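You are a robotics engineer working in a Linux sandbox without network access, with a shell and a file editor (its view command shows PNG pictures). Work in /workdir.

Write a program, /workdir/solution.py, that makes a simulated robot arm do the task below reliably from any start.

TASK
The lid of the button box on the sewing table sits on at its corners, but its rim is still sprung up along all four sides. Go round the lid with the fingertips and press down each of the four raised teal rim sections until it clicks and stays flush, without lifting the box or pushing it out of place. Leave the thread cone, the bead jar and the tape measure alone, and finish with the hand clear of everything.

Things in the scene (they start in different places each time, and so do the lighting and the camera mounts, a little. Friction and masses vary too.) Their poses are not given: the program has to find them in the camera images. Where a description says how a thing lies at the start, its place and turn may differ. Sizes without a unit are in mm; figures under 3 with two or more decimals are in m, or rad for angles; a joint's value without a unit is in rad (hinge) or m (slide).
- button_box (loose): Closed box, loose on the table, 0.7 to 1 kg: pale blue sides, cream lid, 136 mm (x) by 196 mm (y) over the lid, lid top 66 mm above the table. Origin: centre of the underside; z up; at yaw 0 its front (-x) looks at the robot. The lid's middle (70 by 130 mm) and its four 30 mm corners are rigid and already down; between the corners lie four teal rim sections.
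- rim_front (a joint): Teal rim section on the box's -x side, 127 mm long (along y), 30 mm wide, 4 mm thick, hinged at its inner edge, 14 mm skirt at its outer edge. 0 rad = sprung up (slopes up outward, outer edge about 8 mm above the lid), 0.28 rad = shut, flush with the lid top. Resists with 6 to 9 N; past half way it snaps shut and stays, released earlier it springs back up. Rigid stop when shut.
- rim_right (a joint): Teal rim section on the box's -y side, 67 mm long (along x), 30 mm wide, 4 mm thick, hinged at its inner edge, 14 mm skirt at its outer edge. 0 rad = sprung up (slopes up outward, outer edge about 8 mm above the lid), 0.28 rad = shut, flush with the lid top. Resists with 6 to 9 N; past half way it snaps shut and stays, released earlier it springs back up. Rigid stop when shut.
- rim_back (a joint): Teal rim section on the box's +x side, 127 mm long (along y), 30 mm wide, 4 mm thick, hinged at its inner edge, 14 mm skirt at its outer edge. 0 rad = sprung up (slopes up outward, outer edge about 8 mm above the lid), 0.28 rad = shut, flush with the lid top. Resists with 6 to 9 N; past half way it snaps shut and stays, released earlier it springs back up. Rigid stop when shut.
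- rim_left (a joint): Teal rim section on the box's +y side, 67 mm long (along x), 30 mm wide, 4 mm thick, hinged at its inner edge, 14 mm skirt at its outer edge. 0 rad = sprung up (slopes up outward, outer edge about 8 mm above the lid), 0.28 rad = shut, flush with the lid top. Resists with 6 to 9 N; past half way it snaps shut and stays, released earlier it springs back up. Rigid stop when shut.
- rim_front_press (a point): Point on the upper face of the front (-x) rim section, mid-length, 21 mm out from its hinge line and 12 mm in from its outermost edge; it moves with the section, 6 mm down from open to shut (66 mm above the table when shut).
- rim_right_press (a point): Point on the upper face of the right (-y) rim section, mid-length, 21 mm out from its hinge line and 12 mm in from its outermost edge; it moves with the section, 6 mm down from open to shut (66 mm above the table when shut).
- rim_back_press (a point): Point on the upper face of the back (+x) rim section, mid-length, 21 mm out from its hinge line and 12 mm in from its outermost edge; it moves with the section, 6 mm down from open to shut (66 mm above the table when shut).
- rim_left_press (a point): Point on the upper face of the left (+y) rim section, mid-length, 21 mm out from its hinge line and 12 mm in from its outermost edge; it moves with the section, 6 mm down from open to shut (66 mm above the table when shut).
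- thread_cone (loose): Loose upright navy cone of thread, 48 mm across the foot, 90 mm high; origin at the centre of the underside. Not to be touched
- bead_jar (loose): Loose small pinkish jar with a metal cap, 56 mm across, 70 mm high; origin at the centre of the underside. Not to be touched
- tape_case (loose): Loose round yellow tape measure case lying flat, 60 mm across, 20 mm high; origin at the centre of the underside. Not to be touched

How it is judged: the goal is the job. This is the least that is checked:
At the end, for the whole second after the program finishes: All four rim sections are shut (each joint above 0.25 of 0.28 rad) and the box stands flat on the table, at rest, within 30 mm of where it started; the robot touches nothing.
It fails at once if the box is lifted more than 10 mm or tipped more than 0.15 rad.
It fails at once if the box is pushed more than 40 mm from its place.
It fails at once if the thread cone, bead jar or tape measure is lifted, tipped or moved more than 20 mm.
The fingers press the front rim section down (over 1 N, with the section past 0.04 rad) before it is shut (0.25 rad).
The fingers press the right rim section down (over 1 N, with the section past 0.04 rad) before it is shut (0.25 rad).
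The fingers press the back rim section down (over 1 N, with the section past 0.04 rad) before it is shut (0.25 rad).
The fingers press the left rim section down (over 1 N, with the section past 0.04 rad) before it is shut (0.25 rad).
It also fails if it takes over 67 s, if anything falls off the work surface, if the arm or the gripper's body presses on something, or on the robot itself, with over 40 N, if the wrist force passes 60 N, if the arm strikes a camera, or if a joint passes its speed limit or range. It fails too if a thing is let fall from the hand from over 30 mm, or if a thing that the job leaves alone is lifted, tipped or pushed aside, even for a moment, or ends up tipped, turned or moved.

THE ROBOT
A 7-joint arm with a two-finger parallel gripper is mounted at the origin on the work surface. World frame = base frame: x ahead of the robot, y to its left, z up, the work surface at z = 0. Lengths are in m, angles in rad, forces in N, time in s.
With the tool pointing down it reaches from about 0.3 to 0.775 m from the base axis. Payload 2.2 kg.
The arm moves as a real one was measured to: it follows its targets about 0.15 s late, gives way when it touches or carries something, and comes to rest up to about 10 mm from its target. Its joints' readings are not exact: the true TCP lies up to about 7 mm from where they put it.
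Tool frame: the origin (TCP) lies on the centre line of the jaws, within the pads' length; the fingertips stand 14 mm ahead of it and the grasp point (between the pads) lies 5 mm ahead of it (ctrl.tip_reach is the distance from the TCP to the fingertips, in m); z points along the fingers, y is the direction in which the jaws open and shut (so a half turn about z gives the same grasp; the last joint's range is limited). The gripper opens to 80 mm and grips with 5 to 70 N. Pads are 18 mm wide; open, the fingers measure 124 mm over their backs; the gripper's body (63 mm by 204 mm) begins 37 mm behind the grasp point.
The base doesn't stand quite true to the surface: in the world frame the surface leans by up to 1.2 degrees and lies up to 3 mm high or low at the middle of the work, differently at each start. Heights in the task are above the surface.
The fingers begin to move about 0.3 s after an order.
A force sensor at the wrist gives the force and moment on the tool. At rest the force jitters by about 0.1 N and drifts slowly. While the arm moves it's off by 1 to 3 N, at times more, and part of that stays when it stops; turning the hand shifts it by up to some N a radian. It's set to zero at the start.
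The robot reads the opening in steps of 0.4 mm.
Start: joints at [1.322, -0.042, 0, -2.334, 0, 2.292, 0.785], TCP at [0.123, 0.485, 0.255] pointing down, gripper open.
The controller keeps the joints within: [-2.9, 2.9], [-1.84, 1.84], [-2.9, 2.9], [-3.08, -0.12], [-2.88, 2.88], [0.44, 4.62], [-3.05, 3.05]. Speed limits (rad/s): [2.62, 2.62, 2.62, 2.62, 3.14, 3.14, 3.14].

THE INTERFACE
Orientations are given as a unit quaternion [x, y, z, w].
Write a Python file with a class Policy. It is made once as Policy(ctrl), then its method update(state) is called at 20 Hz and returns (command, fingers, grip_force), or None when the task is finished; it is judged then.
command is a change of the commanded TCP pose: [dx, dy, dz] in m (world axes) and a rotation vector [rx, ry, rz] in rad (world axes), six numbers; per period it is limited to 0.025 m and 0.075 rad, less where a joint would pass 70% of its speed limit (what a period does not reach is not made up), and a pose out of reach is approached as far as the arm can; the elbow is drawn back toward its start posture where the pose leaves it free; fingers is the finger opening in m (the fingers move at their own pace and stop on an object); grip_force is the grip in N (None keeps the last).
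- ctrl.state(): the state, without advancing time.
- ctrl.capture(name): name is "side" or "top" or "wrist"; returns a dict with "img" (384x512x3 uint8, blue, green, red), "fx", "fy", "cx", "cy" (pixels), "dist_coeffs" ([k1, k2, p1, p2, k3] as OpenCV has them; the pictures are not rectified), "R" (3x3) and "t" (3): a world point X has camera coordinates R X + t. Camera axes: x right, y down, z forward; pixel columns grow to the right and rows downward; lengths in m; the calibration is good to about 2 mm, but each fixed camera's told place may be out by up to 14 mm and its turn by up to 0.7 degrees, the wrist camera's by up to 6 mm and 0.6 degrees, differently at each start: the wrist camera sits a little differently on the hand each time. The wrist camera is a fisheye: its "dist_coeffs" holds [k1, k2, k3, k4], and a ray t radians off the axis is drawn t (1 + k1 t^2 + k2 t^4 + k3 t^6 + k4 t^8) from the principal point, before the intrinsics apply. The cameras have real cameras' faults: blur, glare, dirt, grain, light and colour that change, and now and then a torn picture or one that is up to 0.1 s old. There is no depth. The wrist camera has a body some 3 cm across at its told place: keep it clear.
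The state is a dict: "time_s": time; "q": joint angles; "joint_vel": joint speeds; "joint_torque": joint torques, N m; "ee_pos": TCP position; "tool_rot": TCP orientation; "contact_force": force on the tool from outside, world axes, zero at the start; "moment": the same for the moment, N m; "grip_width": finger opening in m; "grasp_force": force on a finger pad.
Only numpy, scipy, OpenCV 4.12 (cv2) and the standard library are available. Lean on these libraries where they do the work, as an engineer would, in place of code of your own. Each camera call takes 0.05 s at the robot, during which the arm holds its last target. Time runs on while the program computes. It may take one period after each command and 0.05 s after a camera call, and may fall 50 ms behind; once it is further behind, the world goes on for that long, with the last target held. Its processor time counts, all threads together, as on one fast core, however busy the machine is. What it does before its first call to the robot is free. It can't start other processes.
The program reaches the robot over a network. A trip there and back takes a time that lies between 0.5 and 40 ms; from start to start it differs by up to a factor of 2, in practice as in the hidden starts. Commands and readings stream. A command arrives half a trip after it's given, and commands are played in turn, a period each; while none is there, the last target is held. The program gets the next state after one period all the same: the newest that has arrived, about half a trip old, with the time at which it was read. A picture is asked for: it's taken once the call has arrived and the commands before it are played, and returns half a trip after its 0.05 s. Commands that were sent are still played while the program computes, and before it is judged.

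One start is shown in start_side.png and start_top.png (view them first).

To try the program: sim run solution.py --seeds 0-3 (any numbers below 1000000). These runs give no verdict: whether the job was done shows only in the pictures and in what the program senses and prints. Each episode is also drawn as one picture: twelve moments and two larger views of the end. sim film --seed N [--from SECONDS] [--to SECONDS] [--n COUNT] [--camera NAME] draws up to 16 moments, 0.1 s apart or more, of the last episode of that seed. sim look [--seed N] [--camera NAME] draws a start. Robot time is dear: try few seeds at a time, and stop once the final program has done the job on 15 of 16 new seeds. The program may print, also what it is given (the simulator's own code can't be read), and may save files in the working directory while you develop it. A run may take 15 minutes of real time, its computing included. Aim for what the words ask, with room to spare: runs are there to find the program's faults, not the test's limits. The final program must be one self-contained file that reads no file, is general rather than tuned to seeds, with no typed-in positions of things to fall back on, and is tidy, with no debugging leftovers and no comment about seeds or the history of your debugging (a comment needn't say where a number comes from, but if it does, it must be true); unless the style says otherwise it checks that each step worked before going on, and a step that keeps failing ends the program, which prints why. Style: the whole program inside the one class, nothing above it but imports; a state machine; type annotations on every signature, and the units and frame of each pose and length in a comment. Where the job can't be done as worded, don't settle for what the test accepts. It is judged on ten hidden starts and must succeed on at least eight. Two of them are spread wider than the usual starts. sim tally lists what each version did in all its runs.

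View /workdir/start_side.png

View /workdir/start_top.png

```bash
cd /workdir; ls -la; sim --help; sim run --help; sim look --help; nproc; python3 -c "import cv2, scipy; print(cv2.__version__, scipy.__version__)"
```

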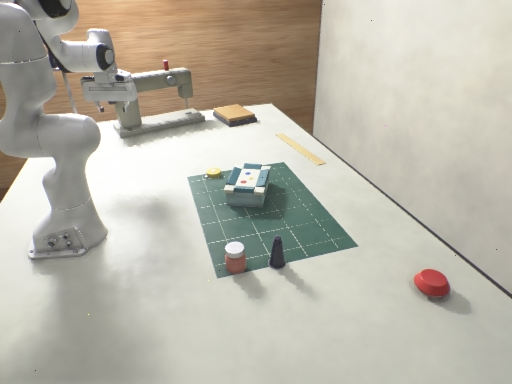

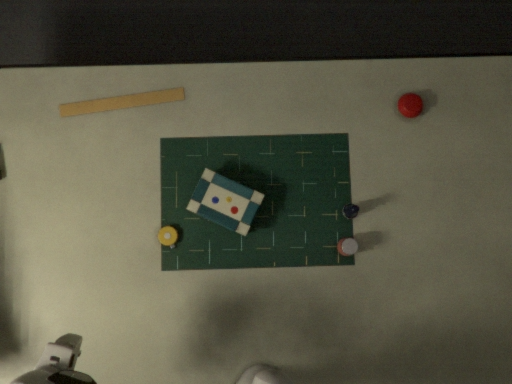

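```text
total 464
drwxr-xr-x  3 agent agent   4096 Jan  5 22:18 .
drwxr-xr-x 23 root  root    4096 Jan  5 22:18 ..
drwxr-xr-x  2 agent agent   4096 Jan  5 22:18 pics
-rw-r--r--  1 agent agent 201309 Jan  1  1970 start_side.png
-rw-r--r--  1 agent agent 255158 Jan  1  1970 start_top.png
usage: sim [-h] {run,look,film,tally} ...

positional arguments:
  {run,look,film,tally}

options:
  -h, --help            show this help message and exit
usage: sim run [-h] [--seeds SEEDS] [--film] program

positional arguments:
  program

options:
  -h, --help     show this help message and exit
  --seeds SEEDS
  --film
usage: sim look [-h] [--seed SEED] [--camera CAMERA]

options:
  -h, --help       show this help message and exit
  --seed SEED
  --camera CAMERA
4
4.12.0 1.16.1
```

```bash
cd /workdir; for s in 1 2 3 4 5 6 7 8; do sim look --seed $s --camera top; done; sim look --seed 1 --camera wrist; ls pics; sim tally
```

```text
picture: /workdir/pics/look_1.png
picture: /workdir/pics/look_2.png
picture: /workdir/pics/look_3.png
picture: /workdir/pics/look_4.png
picture: /workdir/pics/look_5.png
picture: /workdir/pics/look_6.png
picture: /workdir/pics/look_7.png
picture: /workdir/pics/look_8.png
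picture: /workdir/pics/look_9.png
look_1.png
look_2.png
look_3.png
look_4.png
look_5.png
look_6.png
look_7.png
look_8.png
look_9.png
no runs yet
```

```bash
cd /workdir; python3 -c "
import cv2,numpy as np
I=[cv2.imread(f'pics/look_{i}.png') for i in range(1,10)]
print([i.shape for i in I])
cv2.imwrite('m.png',np.vstack([np.hstack(I[i:i+3]) for i in (0,3,6)]))"
```

View /workdir/m.png

```text
[(384, 512, 3), (384, 512, 3), (384, 512, 3), (384, 512, 3), (384, 512, 3), (384, 512, 3), (384, 512, 3), (384, 512, 3), (384, 512, 3)]
```

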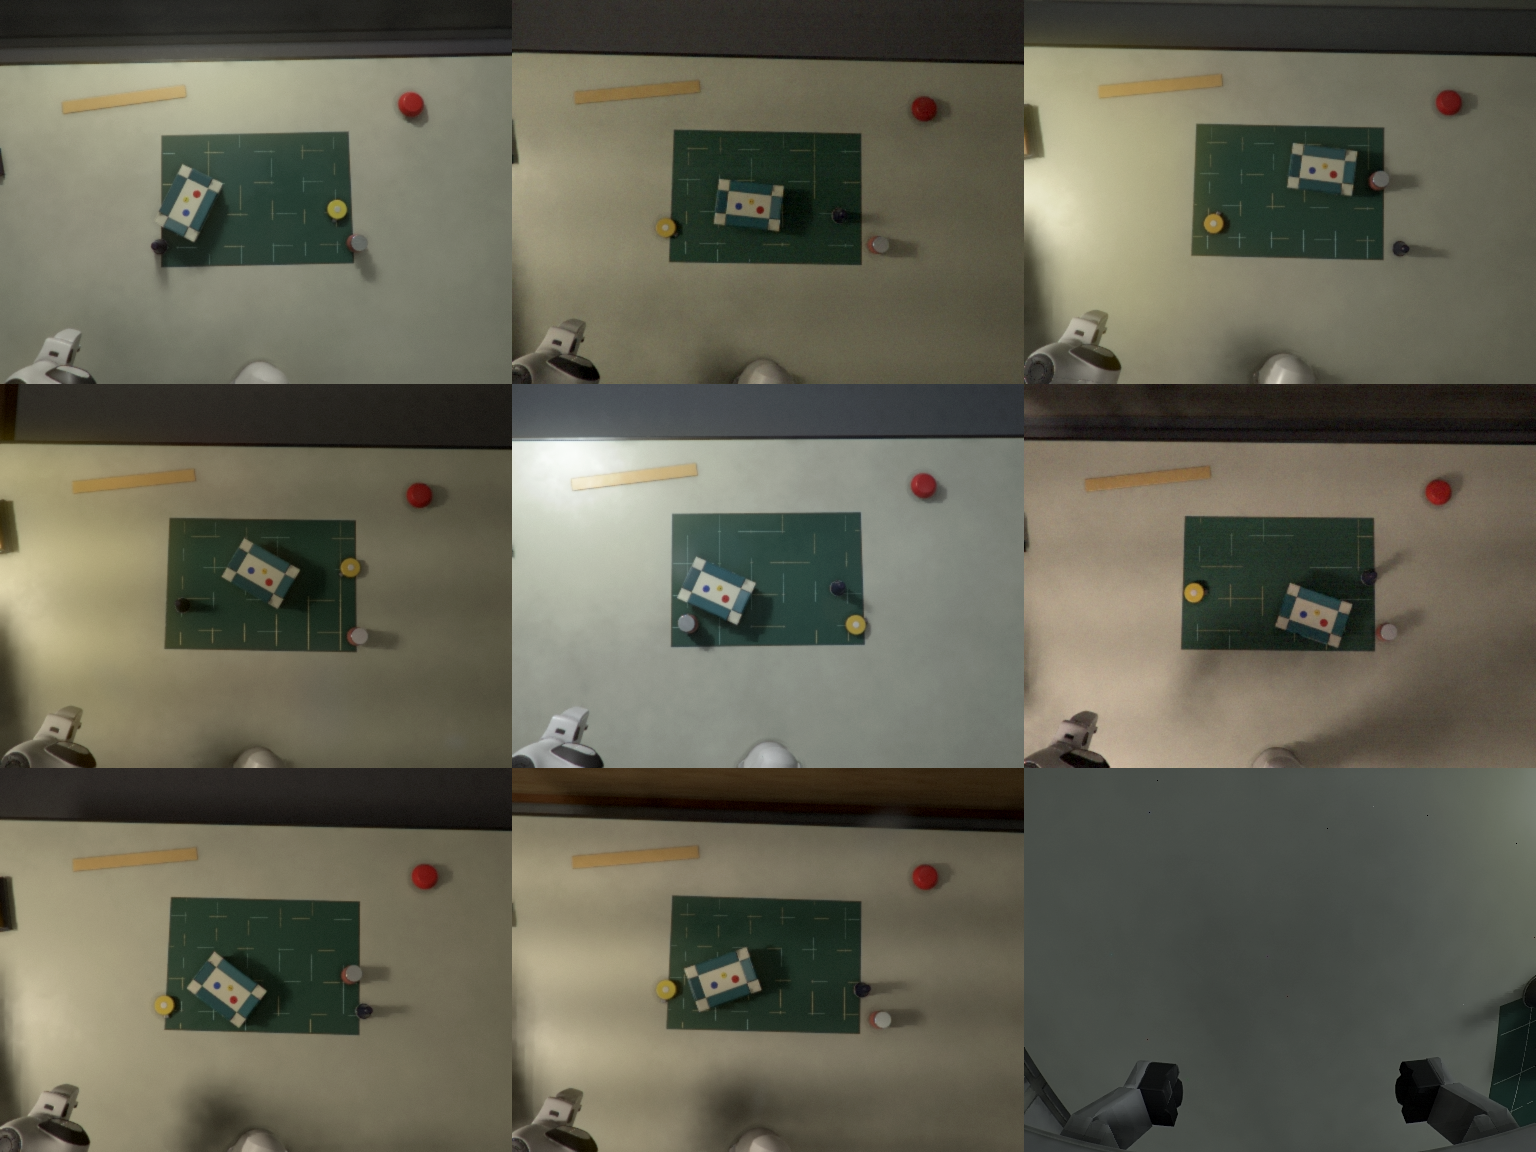

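```bash
cd /workdir; mkdir -p data; cat > probe.py <<'E'
import numpy as np, pickle
from scipy.spatial.transform import Rotation as Rot
class Policy:
    def __init__(s,ctrl):
        s.c=ctrl; s.g=s.run(); s.log=[]; s.caps=[]
    def cap(s,n): s.caps.append((n,s.c.capture(n),s.c.state()))
    def mv(s,d,n,w=20):
        d=np.array(d,float); u=np.linspace(0,1,n+1); p=u**3*(10-15*u+6*u*u)
        for k in np.diff(p): yield d*k
        for k in range(w): yield np.zeros(6)
    def run(s):
        print(s.c.tip_reach,[a for a in dir(s.c) if a[0]!='_'],s.c.state())
        for n in ('top','side','wrist'): s.cap(n)
        yield from s.mv([.35,-.42,0,0,0,-1.322],50)
        for n in ('top','side','wrist'): s.cap(n)
        yield from s.mv([0,0,-.07,0,0,0],20)
        s.cap('wrist')
        yield from s.mv([0.01,0,0,0,0,0],20,10)
        yield from s.mv([0,0.01,0,0,0,0],20,10)
        yield from s.mv([0,0,-.04,0,0,0],40,10)
        s.cap('wrist')
        pickle.dump((s.log,s.caps),open('data/probe.pkl','wb'))
    def update(s,st):
        c=next(s.g,None)
        if c is None: return None
        s.log.append((st,c)); return c,0.0,20
E
sim run probe.py --seeds 0; python3 -c "
import pickle,cv2,numpy as np
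from scipy.spatial.transform import Rotation as Rot
np.set_printoptions(precision=4,suppress=True,linewidth=160)
log,caps=pickle.load(open('data/probe.pkl','rb'))
for n,c,s in caps:
    R=np.array(c['R']);C=-R.T@c['t'];print(n,{k:v for k,v in c.items() if k not in('img','R','t')},C)
    if n=='wrist':
        T=Rot.from_quat(s['tool_rot']).as_matrix();print(T.T@(C-s['ee_pos']),'\n',T.T@R.T,'\n',T)
p=np.array(log[0][0]['ee_pos'])
for i,(s,c) in enumerate(log):
    if i%5==0: print(round(s['time_s'],2),p,(np.array(s['ee_pos'])-p)*1e3,np.array(s['contact_force']),s['grip_width'])
    p=p+c[:3]
W=[c['img'] for n,c,s in caps[3:]];W.append(W[0]*0)
cv2.imwrite('m.png',np.vstack([np.hstack(W[:3]),np.hstack(W[3:6])]))
"
```

View /workdir/m.png

```text
seed 0: ran (12.78 s)
  peaks (forces smoothed over 0.04 s; joint_speed as a share of its limit): {'wrist_N': 0.84, 'joint_speed': 0.25}
  printed:
    0.0136 ['MotionError', 'capture', 'state', 'tip_reach'] {'time_s': 0.0, 'q': array([ 1.32188200e+00, -4.26820823e-02,  1.34435971e-04, -2.33679117e+00,
           -9.19677797e-08,  2.29221733e+00,  7.85434093e-01]), 'joint_vel': array([-0.00315253, -0.00076322, -0.00248247,  0.00018645,  0.00142906,
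            0.00516453,  0.00053752]), 'joint_torque': array([ -0.14453083, -27.21980755,  -0.09737674,  21.07984415,
             0.45590042,   2.39519523,   0.09826132]), 'ee_pos': array([0.12286748, 0.48364688, 0.25415103]), 'tool_rot': array([ 7.89384725e-01,  6.13898087e-01, -7.44859468e-04,  5.82992639e-04]), 'contact_force': array([0., 0., 0.]), 'moment': array([-0.00209853, -0.00135741, -0.00315653]), 'grasp_force': 0.0, 'grip_width': 0.080565}
seed 0 drawn, picture: /workdir/pics/film_1_0.png
1 run
top {'fx': 486.82666666666665, 'fy': 486.82666666666665, 'cx': 260.5133333333333, 'cy': 204.3, 'dist_coeffs': array([-0.0007,  0.    ,  0.    ,  0.    ,  0.    ])} [ 0.3998 -0.033   1.5065]
side {'fx': 344.504, 'fy': 344.44800000000004, 'cx': 251.3, 'cy': 195.57999999999998, 'dist_coeffs': array([-0.0498,  0.0519, -0.0003,  0.0008, -0.0152])} [ 0.2801 -0.9746  0.6348]
wrist {'fx': 335.44000000000005, 'fy': 335.20000000000005, 'cx': 255.5, 'cy': 191.5, 'dist_coeffs': array([-0.012,  0.   ,  0.   ,  0.   ])} [0.1347 0.5613 0.3327]
[ 0.078  -0.0077 -0.0787] 
 [[ 0.0011 -0.9328 -0.3604]
 [ 1.      0.0006  0.0015]
 [-0.0012 -0.3604  0.9328]] 
 [[ 0.2463  0.9692 -0.0005]
 [ 0.9692 -0.2463 -0.0018]
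 [-0.0019 -0.     -1.    ]]
top {'fx': 486.82666666666665, 'fy': 486.82666666666665, 'cx': 260.5133333333333, 'cy': 204.3, 'dist_coeffs': array([-0.0007,  0.    ,  0.    ,  0.    ,  0.    ])} [ 0.3998 -0.033   1.5065]
side {'fx': 344.504, 'fy': 344.44800000000004, 'cx': 251.3, 'cy': 195.57999999999998, 'dist_coeffs': array([-0.0498,  0.0519, -0.0003,  0.0008, -0.0152])} [ 0.2801 -0.9746  0.6348]
wrist {'fx': 335.44000000000005, 'fy': 335.20000000000005, 'cx': 255.5, 'cy': 191.5, 'dist_coeffs': array([-0.012,  0.   ,  0.   ,  0.   ])} [0.5465 0.0721 0.3335]
[ 0.078  -0.0077 -0.0787] 
 [[ 0.0013 -0.9328 -0.3604]
 [ 1.      0.0009  0.0014]
 [-0.001  -0.3604  0.9328]] 
 [[ 0.9999  0.0098 -0.0041]
 [ 0.0098 -0.9999 -0.0107]
 [-0.0042  0.0107 -0.9999]]
wrist {'fx': 335.44000000000005, 'fy': 335.20000000000005, 'cx': 255.5, 'cy': 191.5, 'dist_coeffs': array([-0.012,  0.   ,  0.   ,  0.   ])} [0.5494 0.0717 0.2614]
[ 0.078  -0.0077 -0.0787] 
 [[ 0.001  -0.9328 -0.3604]
 [ 1.      0.0005  0.0015]
 [-0.0012 -0.3604  0.9328]] 
 [[ 0.9998 -0.008  -0.0192]
 [-0.0083 -0.9998 -0.0176]
 [-0.0191  0.0178 -0.9997]]
wrist {'fx': 335.44000000000005, 'fy': 335.20000000000005, 'cx': 255.5, 'cy': 191.5, 'dist_coeffs': array([-0.012,  0.   ,  0.   ,  0.   ])} [0.5585 0.0822 0.2238]
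[ 0.078  -0.0077 -0.0787] 
 [[ 0.0011 -0.9328 -0.3604]
 [ 1.      0.0006  0.0015]
 [-0.0012 -0.3604  0.9328]] 
 [[ 0.9998  0.01   -0.0182]
 [ 0.0097 -0.9998 -0.0162]
 [-0.0184  0.0161 -0.9997]]
0.0 [0.1229 0.4836 0.2542] [0. 0. 0.] [0. 0. 0.] 0.080565
0.42 [0.1259 0.4801 0.2542] [-2.9585  3.5707 -0.0234] [-0.2358  0.0326  0.1071] 0.080565
0.68 [0.1431 0.4593 0.2542] [-12.7871  19.0933  -3.111 ] [-1.3849  0.8696 -0.0598] 0.06563100000000001
0.93 [0.1799 0.4152 0.2542] [-21.4828  36.8698  -5.951 ] [-0.131   0.403  -1.0054] 0.040872
1.18 [0.234  0.3503 0.2542] [-29.0848  48.1427  -4.881 ] [ 0.9558 -0.3044 -0.1695] 0.01572
1.43 [0.2979 0.2736 0.2542] [-32.7518  50.9519  -3.9756] [ 2.2536 -1.0331 -1.4898] 0.000393
1.68 [0.3618 0.197  0.2542] [-33.5874  45.9257  -2.2551] [ 2.9699 -2.5001 -0.1599] 0.000393
1.93 [0.4158 0.1321 0.2542] [-35.8663  33.8076   1.3143] [ 4.751  -3.0151 -0.1294] 0.000393
2.17 [0.4526 0.088  0.2542] [-28.9213  19.8038   4.9583] [ 3.4536 -4.2498  0.0563] 0.000393
2.42 [0.4699 0.0672 0.2542] [-15.8455   7.1836   2.3064] [ 4.423  -4.6003 -0.4621] 0.000393
2.67 [0.4729 0.0636 0.2542] [-5.7756 -1.5768  0.477 ] [ 4.4941 -4.7288 -0.3623] 0.000393
2.92 [0.4729 0.0636 0.2542] [-4.6957 -0.6005  0.6542] [ 4.2773 -4.5796 -0.3354] 0.000393
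3.17 [0.4729 0.0636 0.2542] [-4.5949 -0.8328  1.1324] [ 4.2831 -4.7055 -0.4446] 0.000393
3.42 [0.4729 0.0636 0.2542] [-4.6398 -0.7714  1.0359] [ 4.2077 -4.7227 -0.2487] 0.000393
3.67 [0.4729 0.0636 0.2542] [-4.6585 -0.7749  1.031 ] [ 4.0745 -4.566  -0.3051] 0.000393
4.11 [0.4729 0.0636 0.2469] [-4.7293 -0.8471  7.8661] [ 4.1897 -4.5887  0.0997] 0.000393
4.36 [0.4729 0.0636 0.2192] [-5.2355 -0.8249 23.3249] [ 4.0044 -4.8132  0.0297] 0.000393
4.61 [0.4729 0.0636 0.1914] [-5.7509 -0.5577 17.587 ] [ 4.017  -4.4412 -0.3968] 0.000393
4.86 [0.4729 0.0636 0.1842] [-4.0843 -0.4986  2.2908] [ 4.3088 -5.0817 -0.8902] 0.000393
5.11 [0.4729 0.0636 0.1842] [-3.1323 -0.5117  0.3084] [ 3.8961 -4.8005 -0.2607] 0.000393
5.36 [0.4729 0.0636 0.1842] [-3.0882 -0.4529  0.2937] [ 3.9346 -4.7314 -0.102 ] 0.000393
5.61 [0.4729 0.0636 0.1842] [-3.0859 -0.4166  0.2588] [ 4.0131 -4.7347 -0.1505] 0.000393
5.86 [0.4729 0.0636 0.1842] [-3.0979 -0.3681  0.2464] [ 4.0331 -4.7224 -0.2369] 0.000393
6.17 [0.4739 0.0636 0.1842] [-4.0805 -0.3745  0.2459] [ 3.9845 -4.7681 -0.1524] 0.000393
6.42 [0.4779 0.0636 0.1842] [-7.504  -0.5151  0.451 ] [ 3.8747 -4.7719 -0.3824] 0.000393
6.67 [0.4818 0.0636 0.1842] [-8.621  -0.7883  2.5107] [ 3.9883 -4.5875  0.048 ] 0.000393
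6.92 [0.4829 0.0636 0.1842] [-6.6144 -0.866   2.3839] [ 3.8261 -4.3932 -0.0559] 0.000393
7.17 [0.4829 0.0636 0.1842] [-5.8603 -0.7266  1.8332] [ 3.739  -4.4895 -0.2196] 0.000393
7.42 [0.4829 0.0636 0.1842] [-5.8261 -0.7103  1.8381] [ 3.8373 -4.5868 -0.346 ] 0.000393
7.67 [0.4829 0.0647 0.1842] [-5.8263 -1.6246  1.8511] [ 3.9012 -4.6033 -0.2094] 0.000393
7.92 [0.4829 0.0686 0.1842] [-5.8959 -3.5319  2.0058] [ 4.2074 -4.4946 -0.0299] 0.000393
8.18 [0.4829 0.0726 0.1842] [-5.9711 -3.0898  2.1342] [ 4.0387 -4.5325 -0.0624] 0.000393
8.43 [0.4829 0.0736 0.1842] [-5.851  -1.3583  2.0166] [ 3.9655 -4.8508  0.1242] 0.000393
8.68 [0.4829 0.0736 0.1842] [-5.7352 -1.3305  1.989 ] [ 3.9856 -4.9307 -0.0053] 0.000393
8.93 [0.4829 0.0736 0.1842] [-5.7505 -1.3412  1.9601] [ 4.0192 -4.8537  0.0971] 0.000393
9.18 [0.4829 0.0736 0.1835] [-5.7523 -1.309   2.6142] [ 3.9528 -4.8956  0.161 ] 0.000393
9.43 [0.4829 0.0736 0.18  ] [-6.1284 -1.3825  4.896 ] [ 4.0196 -4.7722  0.2362] 0.000393
9.68 [0.4829 0.0736 0.1731] [-6.2535 -1.4259  7.3485] [ 4.1487 -5.2421  0.3554] 0.000393
9.93 [0.4829 0.0736 0.1642] [-5.6125 -1.4155  8.3676] [ 4.1403 -4.6861  0.1781] 0.000393
10.18 [0.4829 0.0736 0.1552] [-4.9398 -1.3403  8.021 ] [ 4.2389 -4.4566 -0.0484] 0.000393
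10.43 [0.4829 0.0736 0.1483] [-4.3832 -1.2575  6.3978] [ 4.2798 -4.5604 -0.0061] 0.000393
10.68 [0.4829 0.0736 0.1448] [-4.0272 -1.2071  4.1609] [ 4.2736 -4.8328  0.1893] 0.000393
10.93 [0.4829 0.0736 0.1442] [-3.8402 -1.1889  2.6311] [ 4.0622 -4.635  -0.0407] 0.000393
11.18 [0.4829 0.0736 0.1442] [-3.7452 -1.131   2.5841] [ 3.961  -4.6613 -0.0475] 0.000393
```

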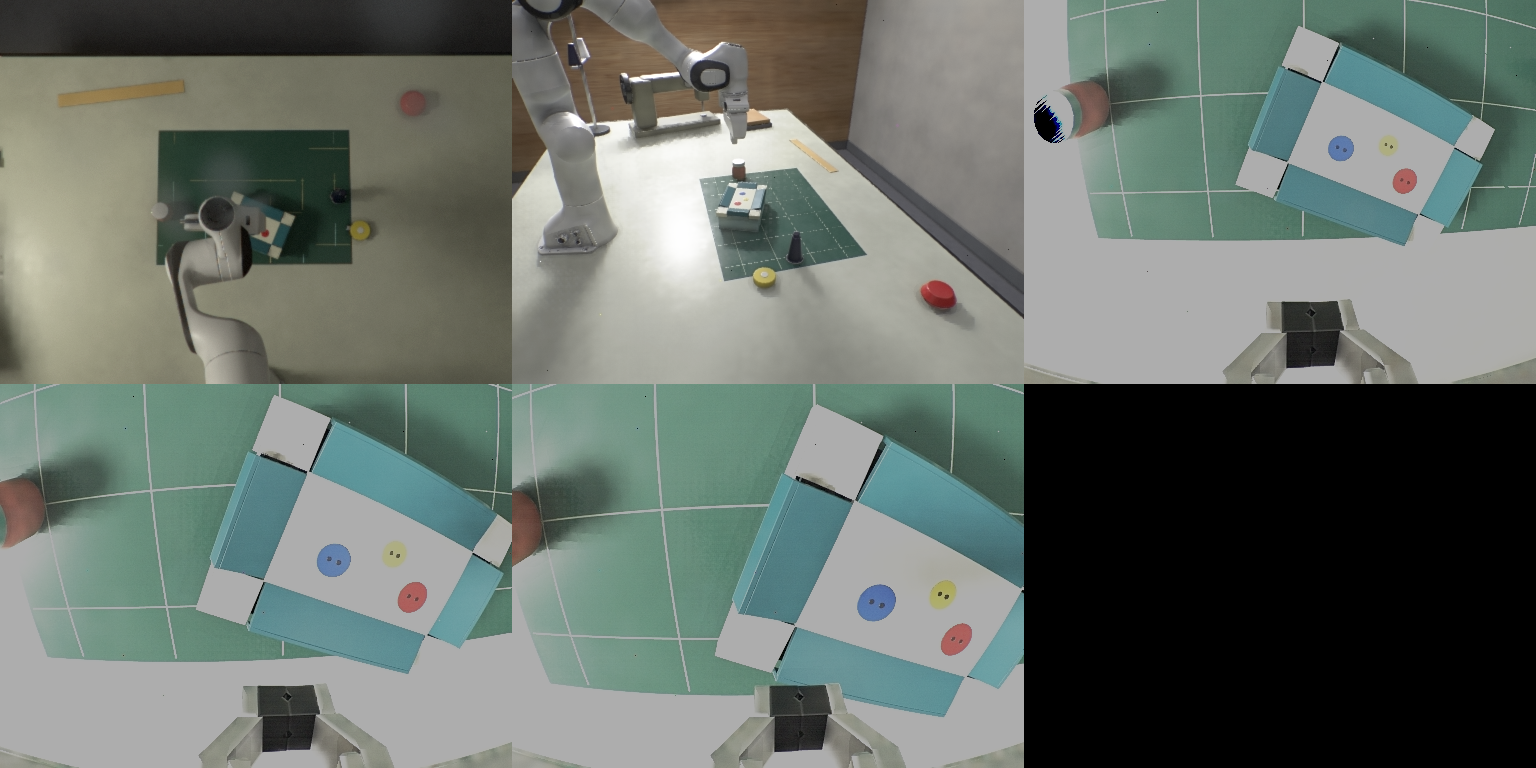

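```bash
cd /workdir; cat > solution.py <<'E'
from collections import deque
from typing import Any, Callable, Optional

import cv2
import numpy as np
from scipy.spatial.transform import Rotation


class Policy:
    """Presses the four sprung rim sections of the button box shut with closed fingertips.

    A state machine: each state is a method that runs once a period and names its successor.

        find -> go_look -> look (twice, a quarter turn apart)
             -> for each section: go_rim -> touch -> press -> hold -> recheck
             -> go_look -> look -> finish

    Free moves pass through the states travel and settle. A section that fails its check is
    tried again after a new look; a step that keeps failing ends the program, hand raised.

    Units are m, rad, N and s. The world frame is the robot's base frame. The lid frame has its
    origin at the centre of the lid top and the box's axes. A hand pose is [x, y, z, yaw] of the
    TCP in the world frame, tool pointing down; a lid pose is [x, y, yaw] in the world frame.
    """

    PERIOD = 0.05  # s

    # The box.
    LID_HEIGHT = 0.066  # m, lid top above the table
    LID_HALF = (0.065, 0.095)  # m, lid frame x and y: half size of the patterned top
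    MIDDLE_HALF = (0.035, 0.065)  # m, lid frame x and y: half size of the cream middle
    # Name, outward direction (rad, lid frame), press point's distance (m) from the lid origin.
    RIMS = (("front", np.pi, 0.056), ("right", -np.pi / 2, 0.086),
            ("back", 0.0, 0.056), ("left", np.pi / 2, 0.086))

    # Vision.
    SEARCH_AREA = ((0.15, -0.60), (0.95, 0.60))  # m, world xy corners: the table ahead of the arm
    LOOK_HALF = 0.17  # m, world x and y: half size of the area searched with the wrist camera
    CELL = 0.0025  # m in the lid's plane per cell of a plan view
    MIN_MATCH = 0.7  # correlation with the lid's pattern
    LOOK_HEIGHT = 0.22  # m, world z of the TCP for wrist pictures
    LOOK_BACK = 0.02  # m along tool -x from the lid's centre, so the fingers do not hide the lid
    MAX_CAMERA_BIAS = 0.02  # m, tool xy: more than this means the two views disagree
    MAX_BOX_SHIFT = 0.015  # m, world xy

    # Motion.
    SPEED = 0.25  # m/s, mean over a free move
    TURN_RATE = 1.0  # rad/s, mean over a free move
    TRIM_GAIN = 0.12  # share of the pose error that is taken out each period
    ON_TARGET = 0.002  # m, world xy: error at which settling ends
    OFF_TARGET = 0.008  # m, world xy: error at which a move has failed
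    HOVER = 0.030  # m, world z: fingertips above the lid top between sections
    HEIGHT_DOUBT = 0.015  # m, world z: doubt about the lid's height until it has been touched
    RELEASE = 0.012  # m, world z: lift that lets an unlatched section spring back up

    # Pressing.
    TOUCH_SPEED = 0.018  # m/s, world -z
    PRESS_SPEED = 0.012  # m/s, world -z
    TOUCH_FORCE = 2.5  # N, world z
    PRESS_FORCES = (13.0, 17.0, 20.0)  # N, world z, for the first and the later tries
    MIN_DROP = 0.0035  # m, world z: how much lower a shut section must lie than a raised one
    MAX_FORCE = 32.0  # N, any direction
    MAX_TRIES = 3
    DEADLINE = 63.0  # s, leaves time to raise the hand

    def __init__(self, ctrl: Any) -> None:
        self.ctrl = ctrl
        self.pattern = self._lid_pattern()
        self.templates = self._turned_patterns()

        self.sensed: dict = ctrl.state()
        self.forces: deque = deque(maxlen=5)  # N, world axes: the latest readings
        self.tare = np.zeros(3)  # N, world axes: the reading out of contact
        self.command = np.zeros(6)  # m and rad, world axes: this period's step
        self.target = np.array(self.sensed["ee_pos"])  # m, world: commanded TCP position

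        self.state: Optional[Callable[[], None]] = self._find
        self.ticks = 0  # periods spent in the state
        self.path: deque = deque()  # m and rad, world axes: steps left in the free move
        self.goal = self._hand_pose()  # hand pose at the end of the free move
        self.precise = False  # whether the free move ends by settling on its goal
        self.after_move: Callable[[], None] = self._finish
        self.failures: dict[str, int] = {}  # failed tries of each step
        self.stopping = False

        self.lid = np.zeros(3)  # lid pose, set by find
        self.lid_start = np.zeros(2)  # m, world xy of the lid before any touch, set by look
        self.views: list[tuple[np.ndarray, np.ndarray]] = []  # lid pose seen, hand's xy turn
        self.camera_bias: Optional[np.ndarray] = None  # m, horizontal axes turning with the hand
        self.flush_z = self.LID_HEIGHT + ctrl.tip_reach  # m, world z of the TCP on the lid top
        self.raised_z = -np.inf  # m, world z of the TCP on the section while it was raised
        self.pressed_z = 0.0  # m, world z of the TCP on the section under full force
        self.rim = 0  # index into RIMS

    def update(self, state: dict) -> Optional[tuple[np.ndarray, float, float]]:
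        """Runs the current state for one period; the fingers stay shut throughout."""
        self.sensed = state
        self.forces.append(np.array(state["contact_force"]))
        self.command = np.zeros(6)
        if not self.stopping:
            if np.linalg.norm(self.forces[-1] - self.tare) > self.MAX_FORCE:
                self._stop("the force on the hand is too high")
            elif state["time_s"] > self.DEADLINE:
                self._stop("out of time")
        self.ticks += 1
        self.state()
        if self.state is None:
            return None
        self.target += self.command[:3]
        return self.command, 0.0, 30.0

    # ---------------------------------------------------------------- states

    def _find(self) -> None:
        """Finds the lid roughly with the top camera."""
        lid = self._locate_lid("top", *np.array(self.SEARCH_AREA))
        if lid is None:
            self._may_retry("find", "the top camera does not show the lid")
            return
        self.lid = lid
        self._enter(self._go_look)

    def _go_look(self) -> None:
        """Takes the wrist camera over the lid; the second view has the first press's yaw."""
        rim = min(self.rim, len(self.RIMS) - 1) if self.views else 1
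        yaw = self._hand_yaw(rim)
        place = self.lid[:2] - self.LOOK_BACK * self._turn(yaw)[:, 0]  # m, world xy
        self._move(np.array([*place, self.LOOK_HEIGHT, yaw]), self._look, precise=True)

    def _look(self) -> None:
        """Measures the lid's pose with the wrist camera and checks that it has stayed put."""
        seen = self._locate_lid("wrist", self.lid[:2] - self.LOOK_HALF,
                                self.lid[:2] + self.LOOK_HALF)  # lid pose, with the camera's bias
        if seen is None:
            self._may_retry("look", "the wrist camera does not show the lid")
            return
        self.failures.pop("look", None)
        seen[2] = self._nearest_half_turn(seen[2], self.lid[2])
        turn = self._turn(self._hand_pose()[3])
        if self.camera_bias is None:
            self.views.append((seen, turn))
            if len(self.views) < 2:
                self.lid = seen
                self._enter(self._go_look)
            else:
                self._join_views()
            return
        self.lid = np.array([*(seen[:2] - turn @ self.camera_bias), seen[2]])
        shift = np.linalg.norm(self.lid[:2] - self.lid_start)  # m, world xy
        print(f"the box is {shift * 1000:.1f} mm from where it started")
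        if shift > self.MAX_BOX_SHIFT:
            self._stop("the box has slid")
        else:
            self._enter(self._go_rim if self.rim < len(self.RIMS) else self._finish)

    def _go_rim(self) -> None:
        """Takes the fingertips, side by side along the section, over its press point."""
        _, direction, distance = self.RIMS[self.rim]
        place = self.lid[:2] + distance * self._turn(self.lid[2] + direction)[:, 0]  # m, world xy
        height = self.flush_z + self.HOVER + (0.0 if self.rim else self.HEIGHT_DOUBT)  # m, world z
        self._move(np.array([*place, height, self._hand_yaw(self.rim)]), self._touch, precise=True)

    def _touch(self) -> None:
        """Comes down until the fingertips meet the raised section, and notes its height."""
        if self._feel_down():
            self.raised_z = max(self.raised_z, self.sensed["ee_pos"][2])
            self._enter(self._press)

    def _press(self) -> None:
        """Pushes on until the force is more than the spring can give, so the stop bears it."""
        tries = self.failures.get(self.RIMS[self.rim][0], 0)
        if self._load() > self.PRESS_FORCES[tries]:
            self._enter(self._hold)
        elif self._below_lid():
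            self._retry_rim("it has no stop at the lid's height")
        else:
            self.command[2] = -self.PRESS_SPEED * self.PERIOD

    def _hold(self) -> None:
        """Rests on the stop for a moment, notes its height, then lets go."""
        if self.ticks >= 4:
            self.pressed_z = self.sensed["ee_pos"][2]
            self._rise(self.pressed_z + self.RELEASE, self._recheck)

    def _recheck(self) -> None:
        """Touches the released section lightly: if it has latched, it is still at its stop."""
        if not self._feel_down():
            return
        height = self.sensed["ee_pos"][2]  # m, world z
        drop, rebound = self.raised_z - height, height - self.pressed_z  # m, world z
        if drop < self.MIN_DROP or rebound > self.MIN_DROP:
            self._retry_rim(f"it is {drop * 1000:.1f} mm down, {rebound * 1000:.1f} mm off its stop")
            return
        print(f"{self.RIMS[self.rim][0]}: shut, stays {drop * 1000:.1f} mm down")
        self.flush_z, self.raised_z = height, -np.inf
        self.rim += 1
        self._rise(height + self.HOVER, self._go_rim if self.rim < len(self.RIMS) else self._go_look)

    def _travel(self) -> None:
        """Plays the planned free move."""
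        self.command = self.path.popleft()
        if not self.path:
            self._enter(self._settle if self.precise else self.after_move)

    def _settle(self) -> None:
        """Waits out the arm's lag, trims what it fell short by, and tares the force."""
        if self.ticks <= 4:
            return
        self._trim()
        error = np.linalg.norm(self.goal[:2] - self.sensed["ee_pos"][:2])  # m, world xy
        overdue = self.ticks > 30
        if self.ticks >= 8 and error < (self.OFF_TARGET if overdue else self.ON_TARGET):
            self.tare = np.mean(self.forces, axis=0)
            self._enter(self.after_move)
        elif self.ticks > 60:
            self._stop(f"the hand stays {error * 1000:.0f} mm from its target")

    def _finish(self) -> None:
        """Ends the program."""
        print(f"{self.rim} of {len(self.RIMS)} rim sections are shut; the hand is raised")
        self.state = None

    # ----------------------------------------------------------- transitions

    def _enter(self, state: Callable[[], None]) -> None:
        self.state, self.ticks = state, 0

    def _may_retry(self, step: str, reason: str) -> bool:
        """Counts a failed try of a step, and stops the program when there are too many."""
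        self.failures[step] = self.failures.get(step, 0) + 1
        print(f"{step}: try {self.failures[step]} failed: {reason}")
        if self.failures[step] >= self.MAX_TRIES:
            self._stop(f"step '{step}' keeps failing: {reason}")
        return not self.stopping

    def _retry_rim(self, reason: str) -> None:
        if self._may_retry(self.RIMS[self.rim][0], reason):
            self._rise(self.flush_z + self.HOVER + self.HEIGHT_DOUBT, self._go_look)

    def _stop(self, reason: str) -> None:
        """Gives up: says why, raises the hand and finishes."""
        print(f"stopping: {reason}")
        self.stopping = True
        self._rise(max(self.LOOK_HEIGHT, self.target[2]), self._finish)

    # ---------------------------------------------------------------- motion

    def _move(self, goal: np.ndarray, then: Callable[[], None], precise: bool) -> None:
        """Plans a minimum-jerk move, curving round the robot's base, to the hand pose goal."""
        start = self._hand_pose()
        ends = np.array([[np.hypot(x, y), np.arctan2(y, x), z, yaw]
                         for x, y, z, yaw in (start, goal)])  # m and rad, world, cylindrical
        duration = max(0.4 + np.linalg.norm(goal[:3] - start[:3]) / self.SPEED,
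                       abs(goal[3] - start[3]) / self.TURN_RATE)  # s
        phase = np.linspace(0.0, 1.0, int(duration / self.PERIOD) + 2)
        share = np.polyval([6, -15, 10, 0, 0, 0], phase)
        radius, bearing, z, yaw = (ends[0] + np.outer(share, ends[1] - ends[0])).T
        level = np.zeros_like(z)
        poses = np.column_stack([radius * np.cos(bearing), radius * np.sin(bearing), z,
                                 level, level, yaw])  # m and rad, world axes
        self.path = deque(np.diff(poses, axis=0))
        self.goal, self.after_move, self.precise = goal, then, precise
        self._enter(self._travel)

    def _rise(self, height: float, then: Callable[[], None]) -> None:
        """Takes the commanded TCP straight up to height (m, world z), which also unloads it."""
        aim = self.goal.copy()  # hand pose that trimming goes on holding
        above = self._hand_pose()
        above[2] += height - self.target[2]
        self._move(above, then, precise=False)
        self.goal = aim

    def _trim(self) -> None:
        """Nudges the hand toward the goal's xy and orientation, against the joints' friction."""
        upright = Rotation.from_euler("xz", [np.pi, self.goal[3]])  # tool to world
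        lean = (upright * Rotation.from_quat(self.sensed["tool_rot"]).inv()).as_rotvec()
        self.command[:2] = self.TRIM_GAIN * (self.goal[:2] - self.sensed["ee_pos"][:2])
        self.command[3:] = 0.5 * self.TRIM_GAIN * lean

    def _feel_down(self) -> bool:
        """Lowers the fingertips over the press point; true once they touch."""
        if self._load() > self.TOUCH_FORCE:
            return True
        if self._below_lid():
            self._retry_rim("the fingertips met nothing at the lid's height")
        else:
            self._trim()
            self.command[2] = -self.TOUCH_SPEED * self.PERIOD
        return False

    def _load(self) -> float:
        """Upward force on the fingertips (N, world z) that has lasted for two readings."""
        return float(min(self.forces[-1][2], self.forces[-2][2]) - self.tare[2])

    def _below_lid(self) -> bool:
        return bool(self.sensed["ee_pos"][2] < self.flush_z - 1.5 * self.HEIGHT_DOUBT)

    def _hand_pose(self) -> np.ndarray:
        """The measured hand pose; its yaw is counted so that it never jumps over the table."""
        x, y, z = self.sensed["ee_pos"]  # m, world
        ahead = Rotation.from_quat(self.sensed["tool_rot"]).apply([1.0, 0.0, 0.0])  # world axes
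        middle = np.arctan2(y, x) + np.pi / 4  # rad, world yaw with the last joint at mid range
        along, across = self._turn(-middle) @ ahead[:2]
        return np.array([x, y, z, middle + np.arctan2(across, along)])

    def _hand_yaw(self, rim: int) -> float:
        """Yaw (rad, world) that lays the jaws along a section, the last joint near mid range."""
        middle = np.arctan2(self.lid[1], self.lid[0]) + np.pi / 4  # rad, world
        return self._nearest_half_turn(self.lid[2] + self.RIMS[rim][1], middle)

    @staticmethod
    def _nearest_half_turn(angle: float, near: float) -> float:
        """The angle (rad), changed by half turns to lie closest to near (rad)."""
        return float(angle - np.pi * np.round((angle - near) / np.pi))

    @staticmethod
    def _turn(yaw: float) -> np.ndarray:
        """The 2 x 2 matrix of a turn by yaw (rad) about z."""
        return Rotation.from_euler("z", yaw).as_matrix()[:2, :2]

    # ---------------------------------------------------------------- vision

    def _lid_pattern(self) -> np.ndarray:
        """Plan view of the lid, 1 on cream and 0 on teal; columns along lid x, rows along y."""
        in_x, in_y = (np.abs(np.arange(self.CELL / 2 - half, half, self.CELL)) < middle
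                      for half, middle in zip(self.LID_HALF, self.MIDDLE_HALF))
        return np.equal.outer(in_y, in_x).astype(np.float32)

    def _pattern_warp(self, yaw: float, centre: np.ndarray) -> np.ndarray:
        """Affine map that turns the pattern by yaw (rad, world) and centres it on a cell."""
        turn = self._turn(yaw)
        middle = (np.array(self.pattern.shape[::-1]) - 1) / 2  # cells
        return np.column_stack([turn, centre - turn @ middle]).astype(np.float32)

    def _turned_patterns(self) -> list[tuple[float, np.ndarray, np.ndarray]]:
        """Yaw (rad, world), template and mask of the pattern in steps over a half turn."""
        size = int(np.hypot(*self.pattern.shape)) + 1  # cells
        templates = []
        for yaw in np.linspace(-np.pi / 2, np.pi / 2, 24, endpoint=False):
            warp = self._pattern_warp(yaw, np.full(2, (size - 1) / 2))
            cover = cv2.warpAffine(np.ones_like(self.pattern), warp, (size, size))
            templates.append((yaw, cv2.warpAffine(self.pattern, warp, (size, size)),
                              (cover > 0.99).astype(np.float32)))
        return templates

    def _plan_view(self, camera: str, low: np.ndarray, high: np.ndarray) -> np.ndarray:
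        """A camera's red channel drawn on the lid's plane from low to high (m, world xy).

        Red parts cream from teal best; the median of three pictures drops a torn or stale one.
        """
        shots = [self.ctrl.capture(camera) for _ in range(3)]
        red = np.median([shot["img"][:, :, 2] for shot in shots], axis=0).astype(np.float32)
        shot = shots[1]
        intrinsics = np.array([[shot["fx"], 0, shot["cx"]], [0, shot["fy"], shot["cy"]], [0, 0, 1]])
        rotation = np.array(shot["R"])
        corner = rotation @ [*low, self.LID_HEIGHT] + shot["t"]  # m, camera frame
        cell_to_ray = np.column_stack([rotation[:, :2] * self.CELL, corner])
        size = tuple(int(cells) for cells in np.round((high - low) / self.CELL))
        lens = cv2
        if camera == "wrist":
            lens = cv2.fisheye
            red = cv2.GaussianBlur(red, (0, 0), 1.5)  # its pixels are finer than the cells
        maps = lens.initUndistortRectifyMap(intrinsics, np.array(shot["dist_coeffs"]),
                                            np.linalg.inv(cell_to_ray), np.eye(3), size,
                                            cv2.CV_32FC1)
        return cv2.remap(red, *maps, cv2.INTER_LINEAR)

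    def _locate_lid(self, camera: str, low: np.ndarray, high: np.ndarray) -> Optional[np.ndarray]:
        """The lid pose that a camera shows between low and high (m, world xy), or None."""
        view = self._plan_view(camera, low, high)
        # A faint dither keeps the correlation defined where the picture is burnt out or blank.
        view += 2.0 * (np.indices(view.shape).sum(axis=0) % 2)
        matches = []
        for yaw, template, mask in self.templates:
            scores = cv2.matchTemplate(view, template, cv2.TM_CCOEFF_NORMED, mask=mask)
            _, score, _, cell = cv2.minMaxLoc(np.nan_to_num(scores, posinf=0.0))
            matches.append((score, yaw, np.add(cell, (len(template) - 1) / 2)))
        _, yaw, centre = max(matches, key=lambda match: match[0])
        try:
            score, warp = cv2.findTransformECC(self.pattern, view, self._pattern_warp(yaw, centre),
                                               cv2.MOTION_AFFINE)
        except cv2.error:
            return None
        stretch = np.linalg.svd(warp[:, :2], compute_uv=False)
        if score < self.MIN_MATCH or np.abs(stretch - 1).max() > 0.15:
            return None
        centre = warp @ [*((np.array(self.pattern.shape[::-1]) - 1) / 2), 1.0]  # cells
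        yaw = np.arctan2(warp[1, 0] - warp[0, 1], warp[0, 0] + warp[1, 1])  # rad, world
        return np.array([*(low + centre * self.CELL), yaw])

    def _join_views(self) -> None:
        """Parts the lid's place from the wrist camera's bias, which turns with the hand."""
        (first, first_turn), (second, second_turn) = self.views
        bias = np.linalg.solve(first_turn - second_turn, first[:2] - second[:2])  # m, hand axes
        if np.linalg.norm(bias) > self.MAX_CAMERA_BIAS or abs(first[2] - second[2]) > 0.08:
            self.views.clear()
            if self._may_retry("survey", "the two wrist views of the lid disagree"):
                self._enter(self._go_look)
            return
        self.camera_bias = bias
        self.lid_start = second[:2] - second_turn @ bias
        self.lid = np.array([*self.lid_start, (first[2] + second[2]) / 2])
        self._enter(self._go_rim)
E
cat > tail.py <<'E'

import pickle
_Base=Policy
_ecc=cv2.findTransformECC
class Policy(_Base):
    def __init__(s,ctrl):
        s.L=[];s.C=[];s.V=[]
        class W:
            tip_reach=ctrl.tip_reach
            def state(w): return ctrl.state()
            def capture(w,n):
                c=ctrl.capture(n); s.C.append((n,c)); return c
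        super().__init__(W())
    def _locate_lid(s,c,lo,hi):
        o=[]
        def e(*a):
            r=_ecc(*a); o.extend([r[0],*np.linalg.svd(r[1][:,:2])[1]]); return r
        cv2.findTransformECC=e
        r=super()._locate_lid(c,lo,hi); cv2.findTransformECC=_ecc
        print('  #',c,round(s.sensed['time_s'],1),None if r is None else r.round(4),np.round(o,3)); return r
    def update(s,st):
        n=s.state.__name__
        r=super().update(st)
        s.L.append(dict(st,n=n,target=s.target.copy(),goal=s.goal.copy(),tare=s.tare.copy(),rim=s.rim))
        if r is None:
            f='data/r_%d_%d.pkl'%(s.lid_start[0]*1e3,s.lid_start[1]*1e3)
            print('  #',f,'bias',s.camera_bias); pickle.dump((s.L,s.C),open(f,'wb'))
        return r
E
cat > off.py <<'E'
import pickle,numpy as np,time,cv2
exec(open('solution.py').read()+open('tail.py').read())
cv2.setNumThreads(1)
log,caps=pickle.load(open('data/probe.pkl','rb'))
class C:
    tip_reach=.0136
    def state(s): return log[0][0]
    def capture(s,n): return s.c
c=C();p=Policy(c)
c.c=caps[0][1];t=time.time();l=p._locate_lid('top',*np.array(p.SEARCH_AREA));print(time.time()-t)
for i in (5,6,7):
    c.c=caps[i][1];t=time.time();p._locate_lid('wrist',l[:2]-.17,l[:2]+.17);print(time.time()-t)
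for i in range(1,9):
    c.c=dict(caps[0][1],img=cv2.imread(f'pics/look_{i}.png'));p._locate_lid('top',*np.array(p.SEARCH_AREA))
E
python3 off.py
```

```text
  # top 0.0 [ 0.4853 -0.0031 -0.4016] [0.945 1.019 1.013]
0.3131110668182373
  # wrist 0.0 [ 0.4775 -0.0147 -0.3688] [0.973 1.045 1.042]
0.07878613471984863
  # wrist 0.0 [ 0.4757 -0.0134 -0.3663] [0.957 1.057 1.046]
0.07870125770568848
  # wrist 0.0 None [0.649 1.134 1.078]
0.08836245536804199
  # top 0.0 [0.5541 0.1971 1.1106] [0.967 1.003 0.994]
  # top 0.0 [ 0.5461  0.0516 -0.1247] [0.963 1.002 0.994]
  # top 0.0 [ 0.6507 -0.133  -0.1462] [0.964 1.    0.997]
  # top 0.0 [ 0.5921 -0.02   -0.5354] [0.962 0.994 0.989]
  # top 0.0 [ 0.5425  0.1482 -0.4311] [0.96  1.011 0.999]
  # top 0.0 [ 0.4658 -0.1039 -0.3427] [0.96  1.009 0.999]
  # top 0.0 [ 0.4967  0.0828 -0.658 ] [0.968 1.012 1.004]
  # top 0.0 [0.5283 0.1292 0.328 ] [0.953 1.014 1.004]
```

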